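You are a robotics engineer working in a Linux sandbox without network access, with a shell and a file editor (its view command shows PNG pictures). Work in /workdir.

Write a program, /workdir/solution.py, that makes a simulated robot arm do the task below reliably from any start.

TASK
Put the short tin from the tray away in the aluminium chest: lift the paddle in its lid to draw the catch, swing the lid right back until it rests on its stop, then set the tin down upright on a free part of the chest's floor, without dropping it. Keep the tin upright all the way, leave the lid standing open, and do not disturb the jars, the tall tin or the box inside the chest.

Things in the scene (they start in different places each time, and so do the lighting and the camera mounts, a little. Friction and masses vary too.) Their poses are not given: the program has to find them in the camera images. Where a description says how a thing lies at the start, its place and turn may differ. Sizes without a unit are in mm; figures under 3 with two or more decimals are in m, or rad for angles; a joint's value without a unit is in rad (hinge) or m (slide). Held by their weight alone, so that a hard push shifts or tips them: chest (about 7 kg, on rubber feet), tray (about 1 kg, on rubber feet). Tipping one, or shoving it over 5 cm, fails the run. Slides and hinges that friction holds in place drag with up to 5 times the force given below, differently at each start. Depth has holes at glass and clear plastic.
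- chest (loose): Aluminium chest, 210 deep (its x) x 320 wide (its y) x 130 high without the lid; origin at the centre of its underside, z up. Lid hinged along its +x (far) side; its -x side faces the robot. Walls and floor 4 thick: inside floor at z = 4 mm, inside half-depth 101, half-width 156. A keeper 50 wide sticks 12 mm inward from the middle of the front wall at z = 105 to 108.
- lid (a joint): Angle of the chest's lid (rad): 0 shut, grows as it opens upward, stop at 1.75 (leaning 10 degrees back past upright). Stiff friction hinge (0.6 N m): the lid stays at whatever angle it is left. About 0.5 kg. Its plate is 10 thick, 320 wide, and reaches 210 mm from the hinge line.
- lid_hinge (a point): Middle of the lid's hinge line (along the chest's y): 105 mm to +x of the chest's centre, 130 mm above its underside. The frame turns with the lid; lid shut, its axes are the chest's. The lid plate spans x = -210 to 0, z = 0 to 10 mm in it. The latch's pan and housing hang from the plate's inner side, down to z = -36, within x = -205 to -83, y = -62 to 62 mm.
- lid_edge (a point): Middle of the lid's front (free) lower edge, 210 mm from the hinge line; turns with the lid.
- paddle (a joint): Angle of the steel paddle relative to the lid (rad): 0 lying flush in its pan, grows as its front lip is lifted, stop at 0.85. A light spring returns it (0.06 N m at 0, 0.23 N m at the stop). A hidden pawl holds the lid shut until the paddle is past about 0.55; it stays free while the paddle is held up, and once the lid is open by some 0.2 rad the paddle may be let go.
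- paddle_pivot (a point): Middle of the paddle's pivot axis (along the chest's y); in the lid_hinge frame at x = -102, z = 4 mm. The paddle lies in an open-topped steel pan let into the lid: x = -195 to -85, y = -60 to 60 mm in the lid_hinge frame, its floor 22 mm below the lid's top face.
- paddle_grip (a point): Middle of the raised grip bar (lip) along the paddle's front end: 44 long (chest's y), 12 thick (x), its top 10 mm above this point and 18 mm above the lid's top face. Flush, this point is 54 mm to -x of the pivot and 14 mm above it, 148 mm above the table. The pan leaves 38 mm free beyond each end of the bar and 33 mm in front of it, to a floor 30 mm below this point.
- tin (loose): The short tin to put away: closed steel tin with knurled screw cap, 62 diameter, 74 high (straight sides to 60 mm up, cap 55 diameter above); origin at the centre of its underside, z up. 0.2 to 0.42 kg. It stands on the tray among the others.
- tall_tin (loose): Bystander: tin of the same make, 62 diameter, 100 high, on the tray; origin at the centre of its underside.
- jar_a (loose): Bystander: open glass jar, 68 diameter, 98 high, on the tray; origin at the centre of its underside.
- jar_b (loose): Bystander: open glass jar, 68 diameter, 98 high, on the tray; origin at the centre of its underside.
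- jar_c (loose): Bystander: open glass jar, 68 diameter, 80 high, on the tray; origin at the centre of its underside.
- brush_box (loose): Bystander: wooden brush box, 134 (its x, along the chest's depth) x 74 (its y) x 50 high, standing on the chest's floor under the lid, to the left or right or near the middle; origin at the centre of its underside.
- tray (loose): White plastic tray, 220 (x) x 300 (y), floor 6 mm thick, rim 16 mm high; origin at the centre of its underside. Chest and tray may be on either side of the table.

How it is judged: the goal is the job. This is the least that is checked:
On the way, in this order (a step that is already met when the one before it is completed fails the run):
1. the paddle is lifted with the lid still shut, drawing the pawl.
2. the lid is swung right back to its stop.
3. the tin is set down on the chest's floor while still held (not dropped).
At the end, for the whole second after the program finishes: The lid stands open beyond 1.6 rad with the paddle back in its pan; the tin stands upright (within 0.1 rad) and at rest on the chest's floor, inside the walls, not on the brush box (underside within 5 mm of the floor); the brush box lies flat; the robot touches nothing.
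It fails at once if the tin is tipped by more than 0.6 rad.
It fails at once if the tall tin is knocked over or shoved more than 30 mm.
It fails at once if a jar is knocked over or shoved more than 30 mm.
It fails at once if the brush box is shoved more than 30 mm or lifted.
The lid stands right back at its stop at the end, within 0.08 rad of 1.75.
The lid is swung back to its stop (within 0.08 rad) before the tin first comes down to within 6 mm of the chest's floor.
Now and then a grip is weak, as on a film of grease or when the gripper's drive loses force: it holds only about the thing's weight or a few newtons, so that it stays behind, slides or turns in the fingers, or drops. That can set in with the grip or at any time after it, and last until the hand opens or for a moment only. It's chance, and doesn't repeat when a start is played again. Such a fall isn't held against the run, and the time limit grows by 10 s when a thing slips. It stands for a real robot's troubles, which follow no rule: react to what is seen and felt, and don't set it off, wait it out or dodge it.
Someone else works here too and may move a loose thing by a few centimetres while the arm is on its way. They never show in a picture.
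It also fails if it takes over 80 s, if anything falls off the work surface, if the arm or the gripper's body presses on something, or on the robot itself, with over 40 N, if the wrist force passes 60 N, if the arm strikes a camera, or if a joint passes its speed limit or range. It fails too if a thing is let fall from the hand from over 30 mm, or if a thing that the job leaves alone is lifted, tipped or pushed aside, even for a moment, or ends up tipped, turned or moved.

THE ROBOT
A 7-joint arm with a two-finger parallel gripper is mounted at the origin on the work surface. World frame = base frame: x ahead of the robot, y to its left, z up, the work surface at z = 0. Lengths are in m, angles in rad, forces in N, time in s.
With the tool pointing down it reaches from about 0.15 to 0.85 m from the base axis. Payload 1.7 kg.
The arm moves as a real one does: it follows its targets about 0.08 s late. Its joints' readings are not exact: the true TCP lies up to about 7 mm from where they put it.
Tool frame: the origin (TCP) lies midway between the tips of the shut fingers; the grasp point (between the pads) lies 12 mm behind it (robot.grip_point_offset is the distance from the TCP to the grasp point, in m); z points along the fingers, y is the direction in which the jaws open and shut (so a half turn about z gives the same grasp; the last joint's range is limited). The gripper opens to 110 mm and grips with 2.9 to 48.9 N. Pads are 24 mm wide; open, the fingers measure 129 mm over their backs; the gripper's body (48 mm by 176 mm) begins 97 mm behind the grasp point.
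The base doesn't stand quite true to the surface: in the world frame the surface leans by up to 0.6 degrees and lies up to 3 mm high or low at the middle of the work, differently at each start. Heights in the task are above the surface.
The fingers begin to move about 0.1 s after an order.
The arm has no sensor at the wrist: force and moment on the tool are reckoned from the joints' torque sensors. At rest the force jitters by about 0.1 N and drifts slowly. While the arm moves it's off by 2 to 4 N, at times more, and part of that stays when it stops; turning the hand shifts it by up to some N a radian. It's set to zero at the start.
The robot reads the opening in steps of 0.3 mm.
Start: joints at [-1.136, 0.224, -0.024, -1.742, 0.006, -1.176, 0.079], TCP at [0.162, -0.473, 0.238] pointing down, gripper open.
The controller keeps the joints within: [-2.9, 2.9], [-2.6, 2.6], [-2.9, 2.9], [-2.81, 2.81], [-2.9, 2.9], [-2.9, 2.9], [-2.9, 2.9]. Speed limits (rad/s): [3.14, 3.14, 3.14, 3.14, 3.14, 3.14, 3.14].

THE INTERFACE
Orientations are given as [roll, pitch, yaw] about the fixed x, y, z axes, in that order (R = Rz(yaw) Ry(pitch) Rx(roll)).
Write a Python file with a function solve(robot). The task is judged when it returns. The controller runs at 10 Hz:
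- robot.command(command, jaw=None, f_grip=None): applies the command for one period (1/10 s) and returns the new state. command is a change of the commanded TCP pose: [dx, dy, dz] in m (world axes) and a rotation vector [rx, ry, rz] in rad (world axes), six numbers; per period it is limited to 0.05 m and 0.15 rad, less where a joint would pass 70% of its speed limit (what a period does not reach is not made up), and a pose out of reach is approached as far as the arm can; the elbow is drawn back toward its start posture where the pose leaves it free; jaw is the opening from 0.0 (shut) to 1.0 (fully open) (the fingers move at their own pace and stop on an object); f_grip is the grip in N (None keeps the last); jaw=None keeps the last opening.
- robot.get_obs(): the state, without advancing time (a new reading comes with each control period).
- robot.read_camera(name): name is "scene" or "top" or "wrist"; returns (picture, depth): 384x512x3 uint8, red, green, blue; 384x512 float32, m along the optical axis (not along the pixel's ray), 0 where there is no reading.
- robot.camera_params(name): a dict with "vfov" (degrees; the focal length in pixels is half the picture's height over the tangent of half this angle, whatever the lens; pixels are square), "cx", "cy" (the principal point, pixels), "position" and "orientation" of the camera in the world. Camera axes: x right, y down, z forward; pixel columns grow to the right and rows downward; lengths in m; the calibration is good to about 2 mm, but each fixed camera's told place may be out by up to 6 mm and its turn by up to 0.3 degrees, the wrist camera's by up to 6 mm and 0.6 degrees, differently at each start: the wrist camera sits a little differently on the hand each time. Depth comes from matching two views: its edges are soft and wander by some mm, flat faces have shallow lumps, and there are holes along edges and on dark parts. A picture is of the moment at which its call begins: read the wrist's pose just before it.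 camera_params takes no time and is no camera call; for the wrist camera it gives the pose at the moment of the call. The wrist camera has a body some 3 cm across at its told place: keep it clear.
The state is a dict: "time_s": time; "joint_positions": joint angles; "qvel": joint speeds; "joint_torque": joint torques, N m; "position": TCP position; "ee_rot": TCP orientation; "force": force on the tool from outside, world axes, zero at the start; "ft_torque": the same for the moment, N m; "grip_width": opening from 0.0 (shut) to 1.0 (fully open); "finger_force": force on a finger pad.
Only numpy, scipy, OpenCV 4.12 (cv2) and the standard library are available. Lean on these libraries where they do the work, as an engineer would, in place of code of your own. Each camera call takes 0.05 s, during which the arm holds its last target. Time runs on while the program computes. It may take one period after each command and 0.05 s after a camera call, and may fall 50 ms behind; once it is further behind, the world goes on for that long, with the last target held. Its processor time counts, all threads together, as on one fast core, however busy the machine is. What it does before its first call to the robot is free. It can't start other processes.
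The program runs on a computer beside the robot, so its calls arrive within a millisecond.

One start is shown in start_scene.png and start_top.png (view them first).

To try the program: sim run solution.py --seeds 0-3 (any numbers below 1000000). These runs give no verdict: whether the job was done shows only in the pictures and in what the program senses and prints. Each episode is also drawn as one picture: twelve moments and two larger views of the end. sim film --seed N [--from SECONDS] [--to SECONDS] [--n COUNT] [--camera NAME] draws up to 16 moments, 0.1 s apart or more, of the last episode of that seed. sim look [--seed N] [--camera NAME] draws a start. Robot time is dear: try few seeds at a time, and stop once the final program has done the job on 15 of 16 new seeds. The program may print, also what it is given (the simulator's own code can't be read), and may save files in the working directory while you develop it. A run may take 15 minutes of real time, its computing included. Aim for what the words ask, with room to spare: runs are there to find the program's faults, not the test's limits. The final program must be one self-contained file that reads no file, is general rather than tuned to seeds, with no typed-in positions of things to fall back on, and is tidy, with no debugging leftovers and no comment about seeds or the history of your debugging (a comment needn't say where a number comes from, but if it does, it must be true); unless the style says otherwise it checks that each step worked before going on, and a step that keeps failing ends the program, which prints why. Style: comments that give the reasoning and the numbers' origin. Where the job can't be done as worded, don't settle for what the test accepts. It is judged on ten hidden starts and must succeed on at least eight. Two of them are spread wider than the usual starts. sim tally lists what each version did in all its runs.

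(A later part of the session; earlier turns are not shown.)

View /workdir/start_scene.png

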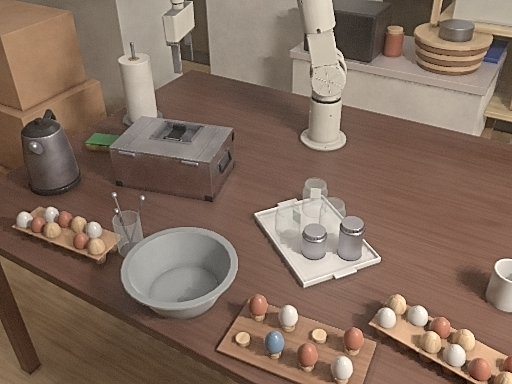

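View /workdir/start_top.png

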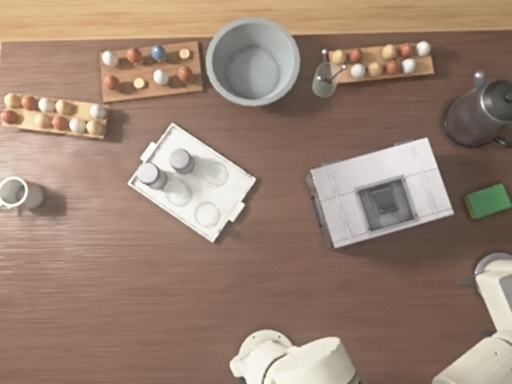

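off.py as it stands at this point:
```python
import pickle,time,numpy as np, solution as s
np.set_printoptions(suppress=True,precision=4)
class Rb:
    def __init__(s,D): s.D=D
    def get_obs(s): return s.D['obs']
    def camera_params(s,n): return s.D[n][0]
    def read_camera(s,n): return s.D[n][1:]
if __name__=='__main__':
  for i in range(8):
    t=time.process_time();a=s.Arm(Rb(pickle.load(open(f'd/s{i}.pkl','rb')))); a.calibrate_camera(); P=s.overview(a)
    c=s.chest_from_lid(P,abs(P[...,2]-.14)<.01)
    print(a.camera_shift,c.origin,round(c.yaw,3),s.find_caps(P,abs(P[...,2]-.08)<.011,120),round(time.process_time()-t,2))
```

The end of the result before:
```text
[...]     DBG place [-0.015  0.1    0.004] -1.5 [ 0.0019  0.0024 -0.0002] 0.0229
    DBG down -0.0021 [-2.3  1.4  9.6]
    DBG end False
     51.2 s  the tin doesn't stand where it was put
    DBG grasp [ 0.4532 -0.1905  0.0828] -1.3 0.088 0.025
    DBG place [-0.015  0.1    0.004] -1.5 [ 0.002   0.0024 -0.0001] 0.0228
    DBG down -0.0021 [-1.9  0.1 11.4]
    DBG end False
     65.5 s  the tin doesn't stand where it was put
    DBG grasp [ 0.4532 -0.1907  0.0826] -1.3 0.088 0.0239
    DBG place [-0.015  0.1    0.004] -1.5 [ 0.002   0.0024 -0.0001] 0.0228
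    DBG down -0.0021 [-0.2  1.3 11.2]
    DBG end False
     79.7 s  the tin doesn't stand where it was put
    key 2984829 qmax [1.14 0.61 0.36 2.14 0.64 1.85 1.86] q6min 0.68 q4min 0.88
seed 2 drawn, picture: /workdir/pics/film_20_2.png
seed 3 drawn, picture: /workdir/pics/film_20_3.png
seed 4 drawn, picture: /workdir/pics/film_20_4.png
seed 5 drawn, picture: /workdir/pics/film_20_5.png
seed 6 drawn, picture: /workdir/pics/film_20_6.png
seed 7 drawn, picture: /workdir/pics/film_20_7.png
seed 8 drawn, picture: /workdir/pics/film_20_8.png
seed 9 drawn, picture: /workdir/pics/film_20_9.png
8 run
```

```bash
cd /workdir; rm d/r_2984829.pkl; cat > v5.py <<'E'
from off import *
import cv2
rows=[]
for key,t in((2915481,35.2),(3256783,36.0)):
    L,S=pickle.load(open(f'd/r_{key}.pkl','rb'))
    def D(x): return {'obs':x[1],x[0]:x[2:]}
    rb=Rb(D(S[0]));a=s.Arm(rb);a.calibrate_camera()
    x=min(S,key=lambda x:abs(x[1]['time_s']-t)); rb.D=D(x); v=a.look()
    cap=np.r_[a.tool.origin[:2],.082]; off=v.points-cap
    m=(np.linalg.norm(off[...,:2],axis=-1)<.16)&(abs(off[...,2])<.013)&~v.hand
    h=cv2.applyColorMap(np.clip(np.nan_to_num(v.points[...,2])/.15*255,0,255).astype('u1'),cv2.COLORMAP_TURBO);h[v.holes]=0
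    rows.append(np.hstack([x[3][...,::-1],h,np.dstack([m*255,s.solid(m)*255,s.solid(m,7)*255]).astype('u1')]))
cv2.imwrite('a.png',np.vstack(rows))
E
python3 v5.py
```

View /workdir/a.png

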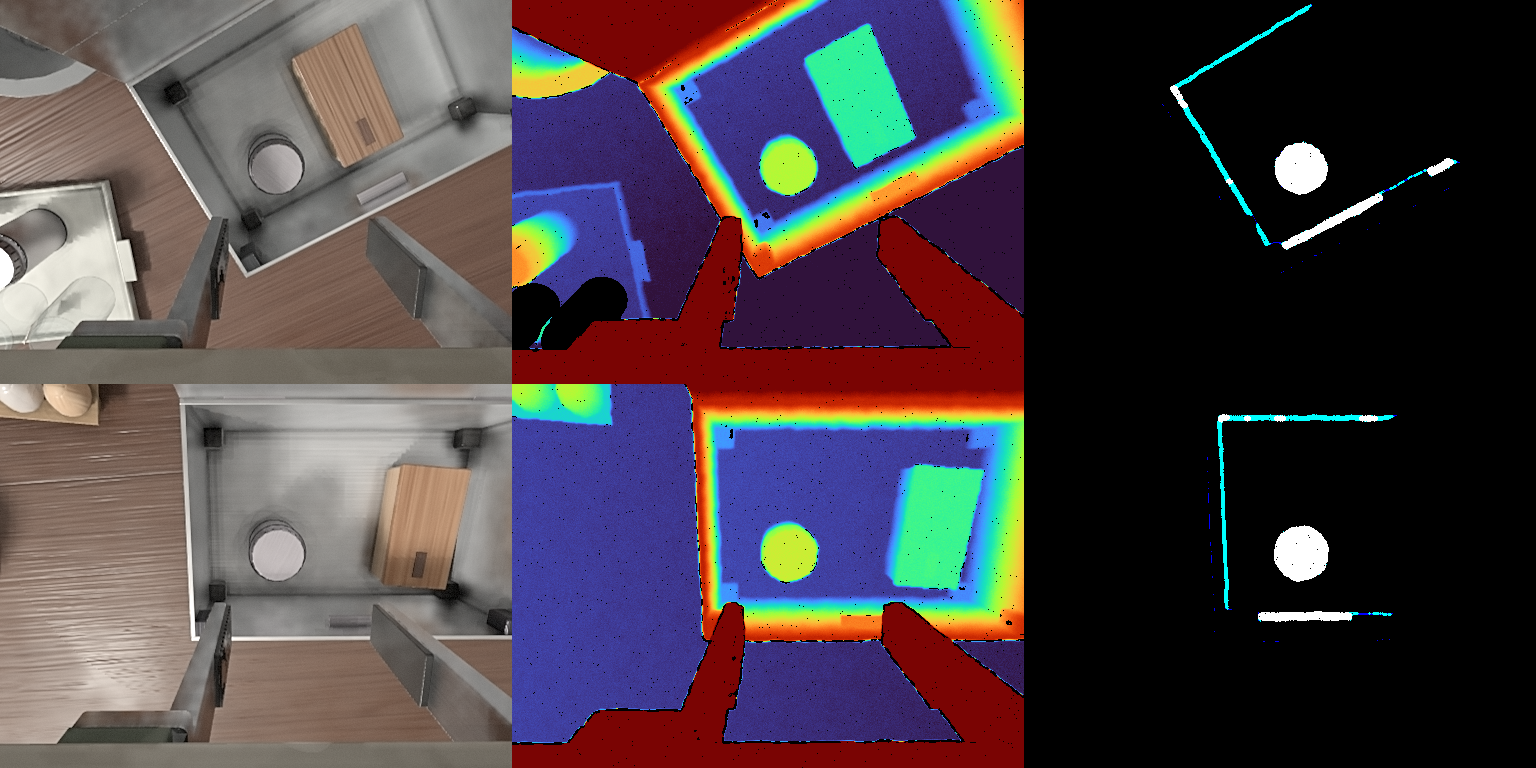

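```bash
cd /workdir; cat > v6.py <<'E'
from off import *
import cv2
for key in(2915481,3256783,2881076):
    L,S=pickle.load(open(f'd/r_{key}.pkl','rb'))
    def D(x): return {'obs':x[1],x[0]:x[2:]}
    rb=Rb(D(S[0]));a=s.Arm(rb);a.calibrate_camera()
    for x in S:
      if not 21<x[1]['time_s']<40: continue
      rb.D=D(x)
      if x[0]=='top': P=s.overview(a); m=abs(P[...,2]-.08)<.011; n=120
      else:
        v=a.look();P=v.points;n=500
        cap=np.r_[a.tool.origin[:2],.082]; off=P-cap
        m=(np.linalg.norm(off[...,:2],axis=-1)<.16)&(abs(off[...,2])<.013)&~v.hand
      for p in s.patches(m,n):
        top=P[p];lv=np.percentile(top[:,2],70);out=[]
        for b in(.005,.003):
          xy=top[top[:,2]>lv-b,:2];c,r=cv2.minEnclosingCircle((xy*1000).astype('f4'));out+=[*c,r,*xy.mean(0)*1e3]
        core=P[np.linalg.norm(P[...,:2]-np.array(out[:2])/1e3,axis=-1)<.02,2]
        if r<45:print(key,x[0],round(x[1]['time_s'],1),a.tool.origin[2].round(3),np.round(out,1),len(core),np.mean(abs(core-lv)<.005).round(2))
E
python3 v6.py
```

```text
2915481 wrist 22.9 0.26 [537.5 378.   27.9 537.9 378.3 537.7 378.5  27.3 537.8 378.4] 1305 1.0
2915481 wrist 22.9 0.26 [581.  217.4  27.9 576.3 231.3 581.  219.   27.4 576.5 231.4] 1746 0.01
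2915481 wrist 24.5 0.134 [538.2 377.3  28.1 539.4 378.5 538.4 377.5  27.5 539.3 378.3] 2522 0.98
2915481 wrist 24.5 0.134 [589.9 234.2  13.  588.9 235.5 589.8 234.   12.8 588.7 235.5] 3631 0.12
2915481 wrist 25.2 0.093 [537.9 377.   28.3 539.5 378.3 538.3 377.3  27.7 539.4 378.2] 3483 1.0
2915481 wrist 28.1 0.192 [581.8 227.4  22.  582.  233.7 581.9 227.3  21.9 581.8 233.7] 4038 0.11
2915481 wrist 30.6 0.195 [ 477.  -220.9   43.8  478.6 -238.5  476.7 -221.    43.7  478.7 -239.7] 3249 0.02
2915481 wrist 30.9 0.194 [ 477.1 -221.8   43.1  478.8 -240.1  476.9 -221.9   43.   478.9 -240.6] 3260 0.02
2915481 wrist 31.6 0.078 [640.6 -65.6  41.9 653.7 -48.9 640.7 -64.9  41.5 653.5 -48.6] 2850 0.0
2915481 wrist 31.6 0.078 [ 470.6 -119.7   22.9  470.3 -124.2  469.9 -122.4   20.2  470.4 -125.3] 2331 0.37
2915481 wrist 32.1 0.043 [640.2 -57.1  36.  645.4 -46.5 640.3 -56.3  35.5 644.8 -46.4] 4037 0.0
2915481 wrist 33.2 0.032 [627.4 -35.8  16.  624.2 -36.3 626.4 -36.2  14.9 623.6 -36.4] 12432 0.12
2915481 wrist 33.2 0.032 [668.6 -63.   12.8 668.8 -64.  668.3 -63.1  11.4 668.8 -64.1] 9484 0.09
2915481 wrist 35.2 0.26 [ 537.1 -114.5   28.2  538.4 -114.7  537.9 -114.7   27.3  538.4 -114.7] 1605 0.67
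2915481 wrist 35.9 0.26 [ 537.9 -114.4   27.7  538.6 -114.8  538.1 -114.6   27.4  538.5 -114.7] 2125 0.51
2915481 top 36.0 0.26 [ 204.1 -627.2   42.8  209.4 -615.1  204.1 -627.2   42.8  208.1 -614.7] 72 0.06
2915481 top 36.0 0.26 [473.1 691.5  36.4 475.3 705.2 472.9 691.1  36.4 477.5 704.4] 113 0.07
2915481 top 37.5 0.26 [ 531.9 -117.7   26.8  530.3 -117.5  530.8 -116.5   25.8  530.5 -117.8] 162 0.93
2915481 top 37.5 0.26 [ 204.1 -630.8   43.   205.9 -615.4  205.5 -628.8   41.8  207.8 -615.5] 9 0.0
2915481 top 37.5 0.26 [473.7 694.1  36.6 476.4 704.4 473.7 690.7  35.5 476.9 704. ] 233 0.09
2915481 wrist 38.9 0.26 [ 536.7 -114.1   28.2  537.4 -114.2  537.5 -114.2   27.7  537.4 -114. ] 1267 1.0
3256783 wrist 21.3 0.297 [491.7 362.1  42.2 491.1 362.3 491.7 362.1  42.2 491.6 362.3] 1686 0.06
3256783 wrist 21.3 0.297 [477.2  51.6  31.9 476.7  51.  477.2  51.6  31.9 476.9  50.9] 2097 0.07
3256783 top 21.4 0.297 [ 448.8 -151.5   27.7  448.  -152.3  448.9 -151.6   26.9  447.2 -151.5] 170 0.97
3256783 wrist 23.3 0.26 [ 454.8 -154.1   28.1  454.9 -154.   454.7 -154.    27.6  454.9 -154. ] 1335 1.0
3256783 wrist 25.7 0.136 [ 455.5 -154.3   28.3  456.1 -155.9  455.8 -154.9   27.7  456.  -155.7] 2563 0.98
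3256783 wrist 25.7 0.136 [ 547.3 -132.    16.6  543.9 -135.6  547.3 -132.    16.6  543.8 -135.6] 4160 0.06
3256783 wrist 26.4 0.097 [ 455.5 -153.8   28.5  455.6 -155.9  455.5 -154.2   27.9  455.5 -155.7] 3563 0.99
3256783 wrist 26.4 0.097 [ 547.5 -133.1   15.9  543.8 -135.9  546.9 -133.5   15.3  543.5 -135.9] 5912 0.07
3256783 wrist 29.3 0.196 [ 540.6 -122.5   24.7  534.8 -131.1  539.3 -123.5   24.   534.8 -131.1] 3105 0.05
3256783 wrist 32.5 0.081 [563.9 358.7  39.6 565.6 358.9 563.7 358.9  39.3 565.6 358.9] 10697 0.06
3256783 wrist 33.0 0.046 [559.5 359.2  35.4 561.2 359.  559.1 359.1  35.  560.9 359. ] 21027 0.06
3256783 wrist 34.0 0.036 [558.7 359.1  33.8 560.4 358.9 558.6 359.   33.7 560.2 358.9] 22496 0.07
3256783 wrist 36.0 0.261 [485.4 282.4  27.9 486.5 282.7 485.5 282.9  27.4 486.3 282.8] 1442 0.78
3256783 wrist 36.7 0.26 [485.6 282.4  27.9 486.6 282.6 485.9 282.7  27.3 486.6 282.7] 1530 0.73
3256783 top 36.8 0.26 [476.4 272.8  25.2 470.9 273.8 475.2 271.7  25.  471.1 274.3] 1366 0.08
3256783 top 38.3 0.26 [479.5 272.2  26.9 478.1 273.4 479.1 271.9  26.3 478.7 272.6] 170 0.97
3256783 top 38.3 0.26 [ 208.4 -632.3   45.6  210.3 -613.2  210.  -631.    44.3  211.6 -613.2] 0 nan
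3256783 top 38.3 0.26 [462.3 656.1  33.2 459.5 644.  462.3 656.1  33.2 460.8 643.5] 70 0.3
3256783 wrist 39.8 0.26 [484.8 282.1  28.2 484.9 282.2 484.5 282.   27.4 484.8 282.2] 1328 1.0
2881076 wrist 21.5 0.296 [545.6 360.1  43.6 546.  360.6 545.6 360.1  43.6 546.7 360.4] 1616 0.06
2881076 wrist 21.5 0.296 [478.1  56.8  30.9 478.8  56.5 478.1  56.8  30.9 479.2  56.5] 2040 0.06
2881076 top 21.6 0.296 [ 551.7 -134.4   27.8  551.5 -134.6  552.2 -135.1   27.1  551.7 -135.2] 157 0.99
2881076 top 21.6 0.296 [ 199.6 -628.5   43.3  205.9 -613.9  199.6 -628.5   43.3  205.3 -613.7] 38 0.03
2881076 top 21.6 0.296 [474.1 701.7  36.  473.4 713.7 473.6 696.8  35.6 474.9 713.4] 234 0.09
2881076 wrist 23.8 0.26 [ 561.3 -134.4   27.8  561.6 -134.3  561.4 -134.5   27.3  561.6 -134.3] 1281 1.0
2881076 wrist 25.7 0.137 [ 562.1 -134.6   28.1  563.  -135.8  562.2 -134.5   27.7  562.9 -135.7] 2437 0.96
2881076 wrist 25.7 0.137 [ 506.8 -284.5    8.9  507.6 -283.9  506.8 -284.5    8.9  507.7 -284. ] 4910 0.11
2881076 wrist 26.4 0.097 [ 561.9 -134.2   28.5  563.  -135.9  562.1 -134.4   28.1  562.8 -135.7] 3342 0.98
2881076 wrist 26.4 0.097 [ 508.4 -285.2    8.3  510.  -285.2  508.7 -285.3    8.   510.5 -285.3] 3548 0.11
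2881076 wrist 33.4 0.261 [ 563.2 -134.6   28.4  563.9 -135.6  563.4 -134.3   28.   563.8 -135.4] 1175 0.93
2881076 wrist 34.7 0.261 [ 562.1 -134.5   27.8  562.5 -134.9  561.9 -134.9   27.2  562.6 -134.9] 1252 1.0
2881076 wrist 36.7 0.137 [ 562.6 -135.    28.3  563.7 -136.   562.9 -135.    27.8  563.6 -135.9] 2456 0.96
2881076 wrist 37.4 0.097 [ 562.5 -134.6   28.5  563.6 -136.2  562.8 -134.6   28.1  563.4 -136.1] 3359 0.97
2881076 wrist 37.4 0.097 [ 507.7 -284.7    9.1  509.7 -285.1  508.4 -284.9    8.4  510.2 -285.3] 3544 0.12
numpy/_core/fromnumeric.py:3860: RuntimeWarning: Mean of empty slice.
  return _methods._mean(a, axis=axis, dtype=dtype,
numpy/_core/_methods.py:144: RuntimeWarning: invalid value encountered in scalar divide
  ret = ret.dtype.type(ret / rcount)
```

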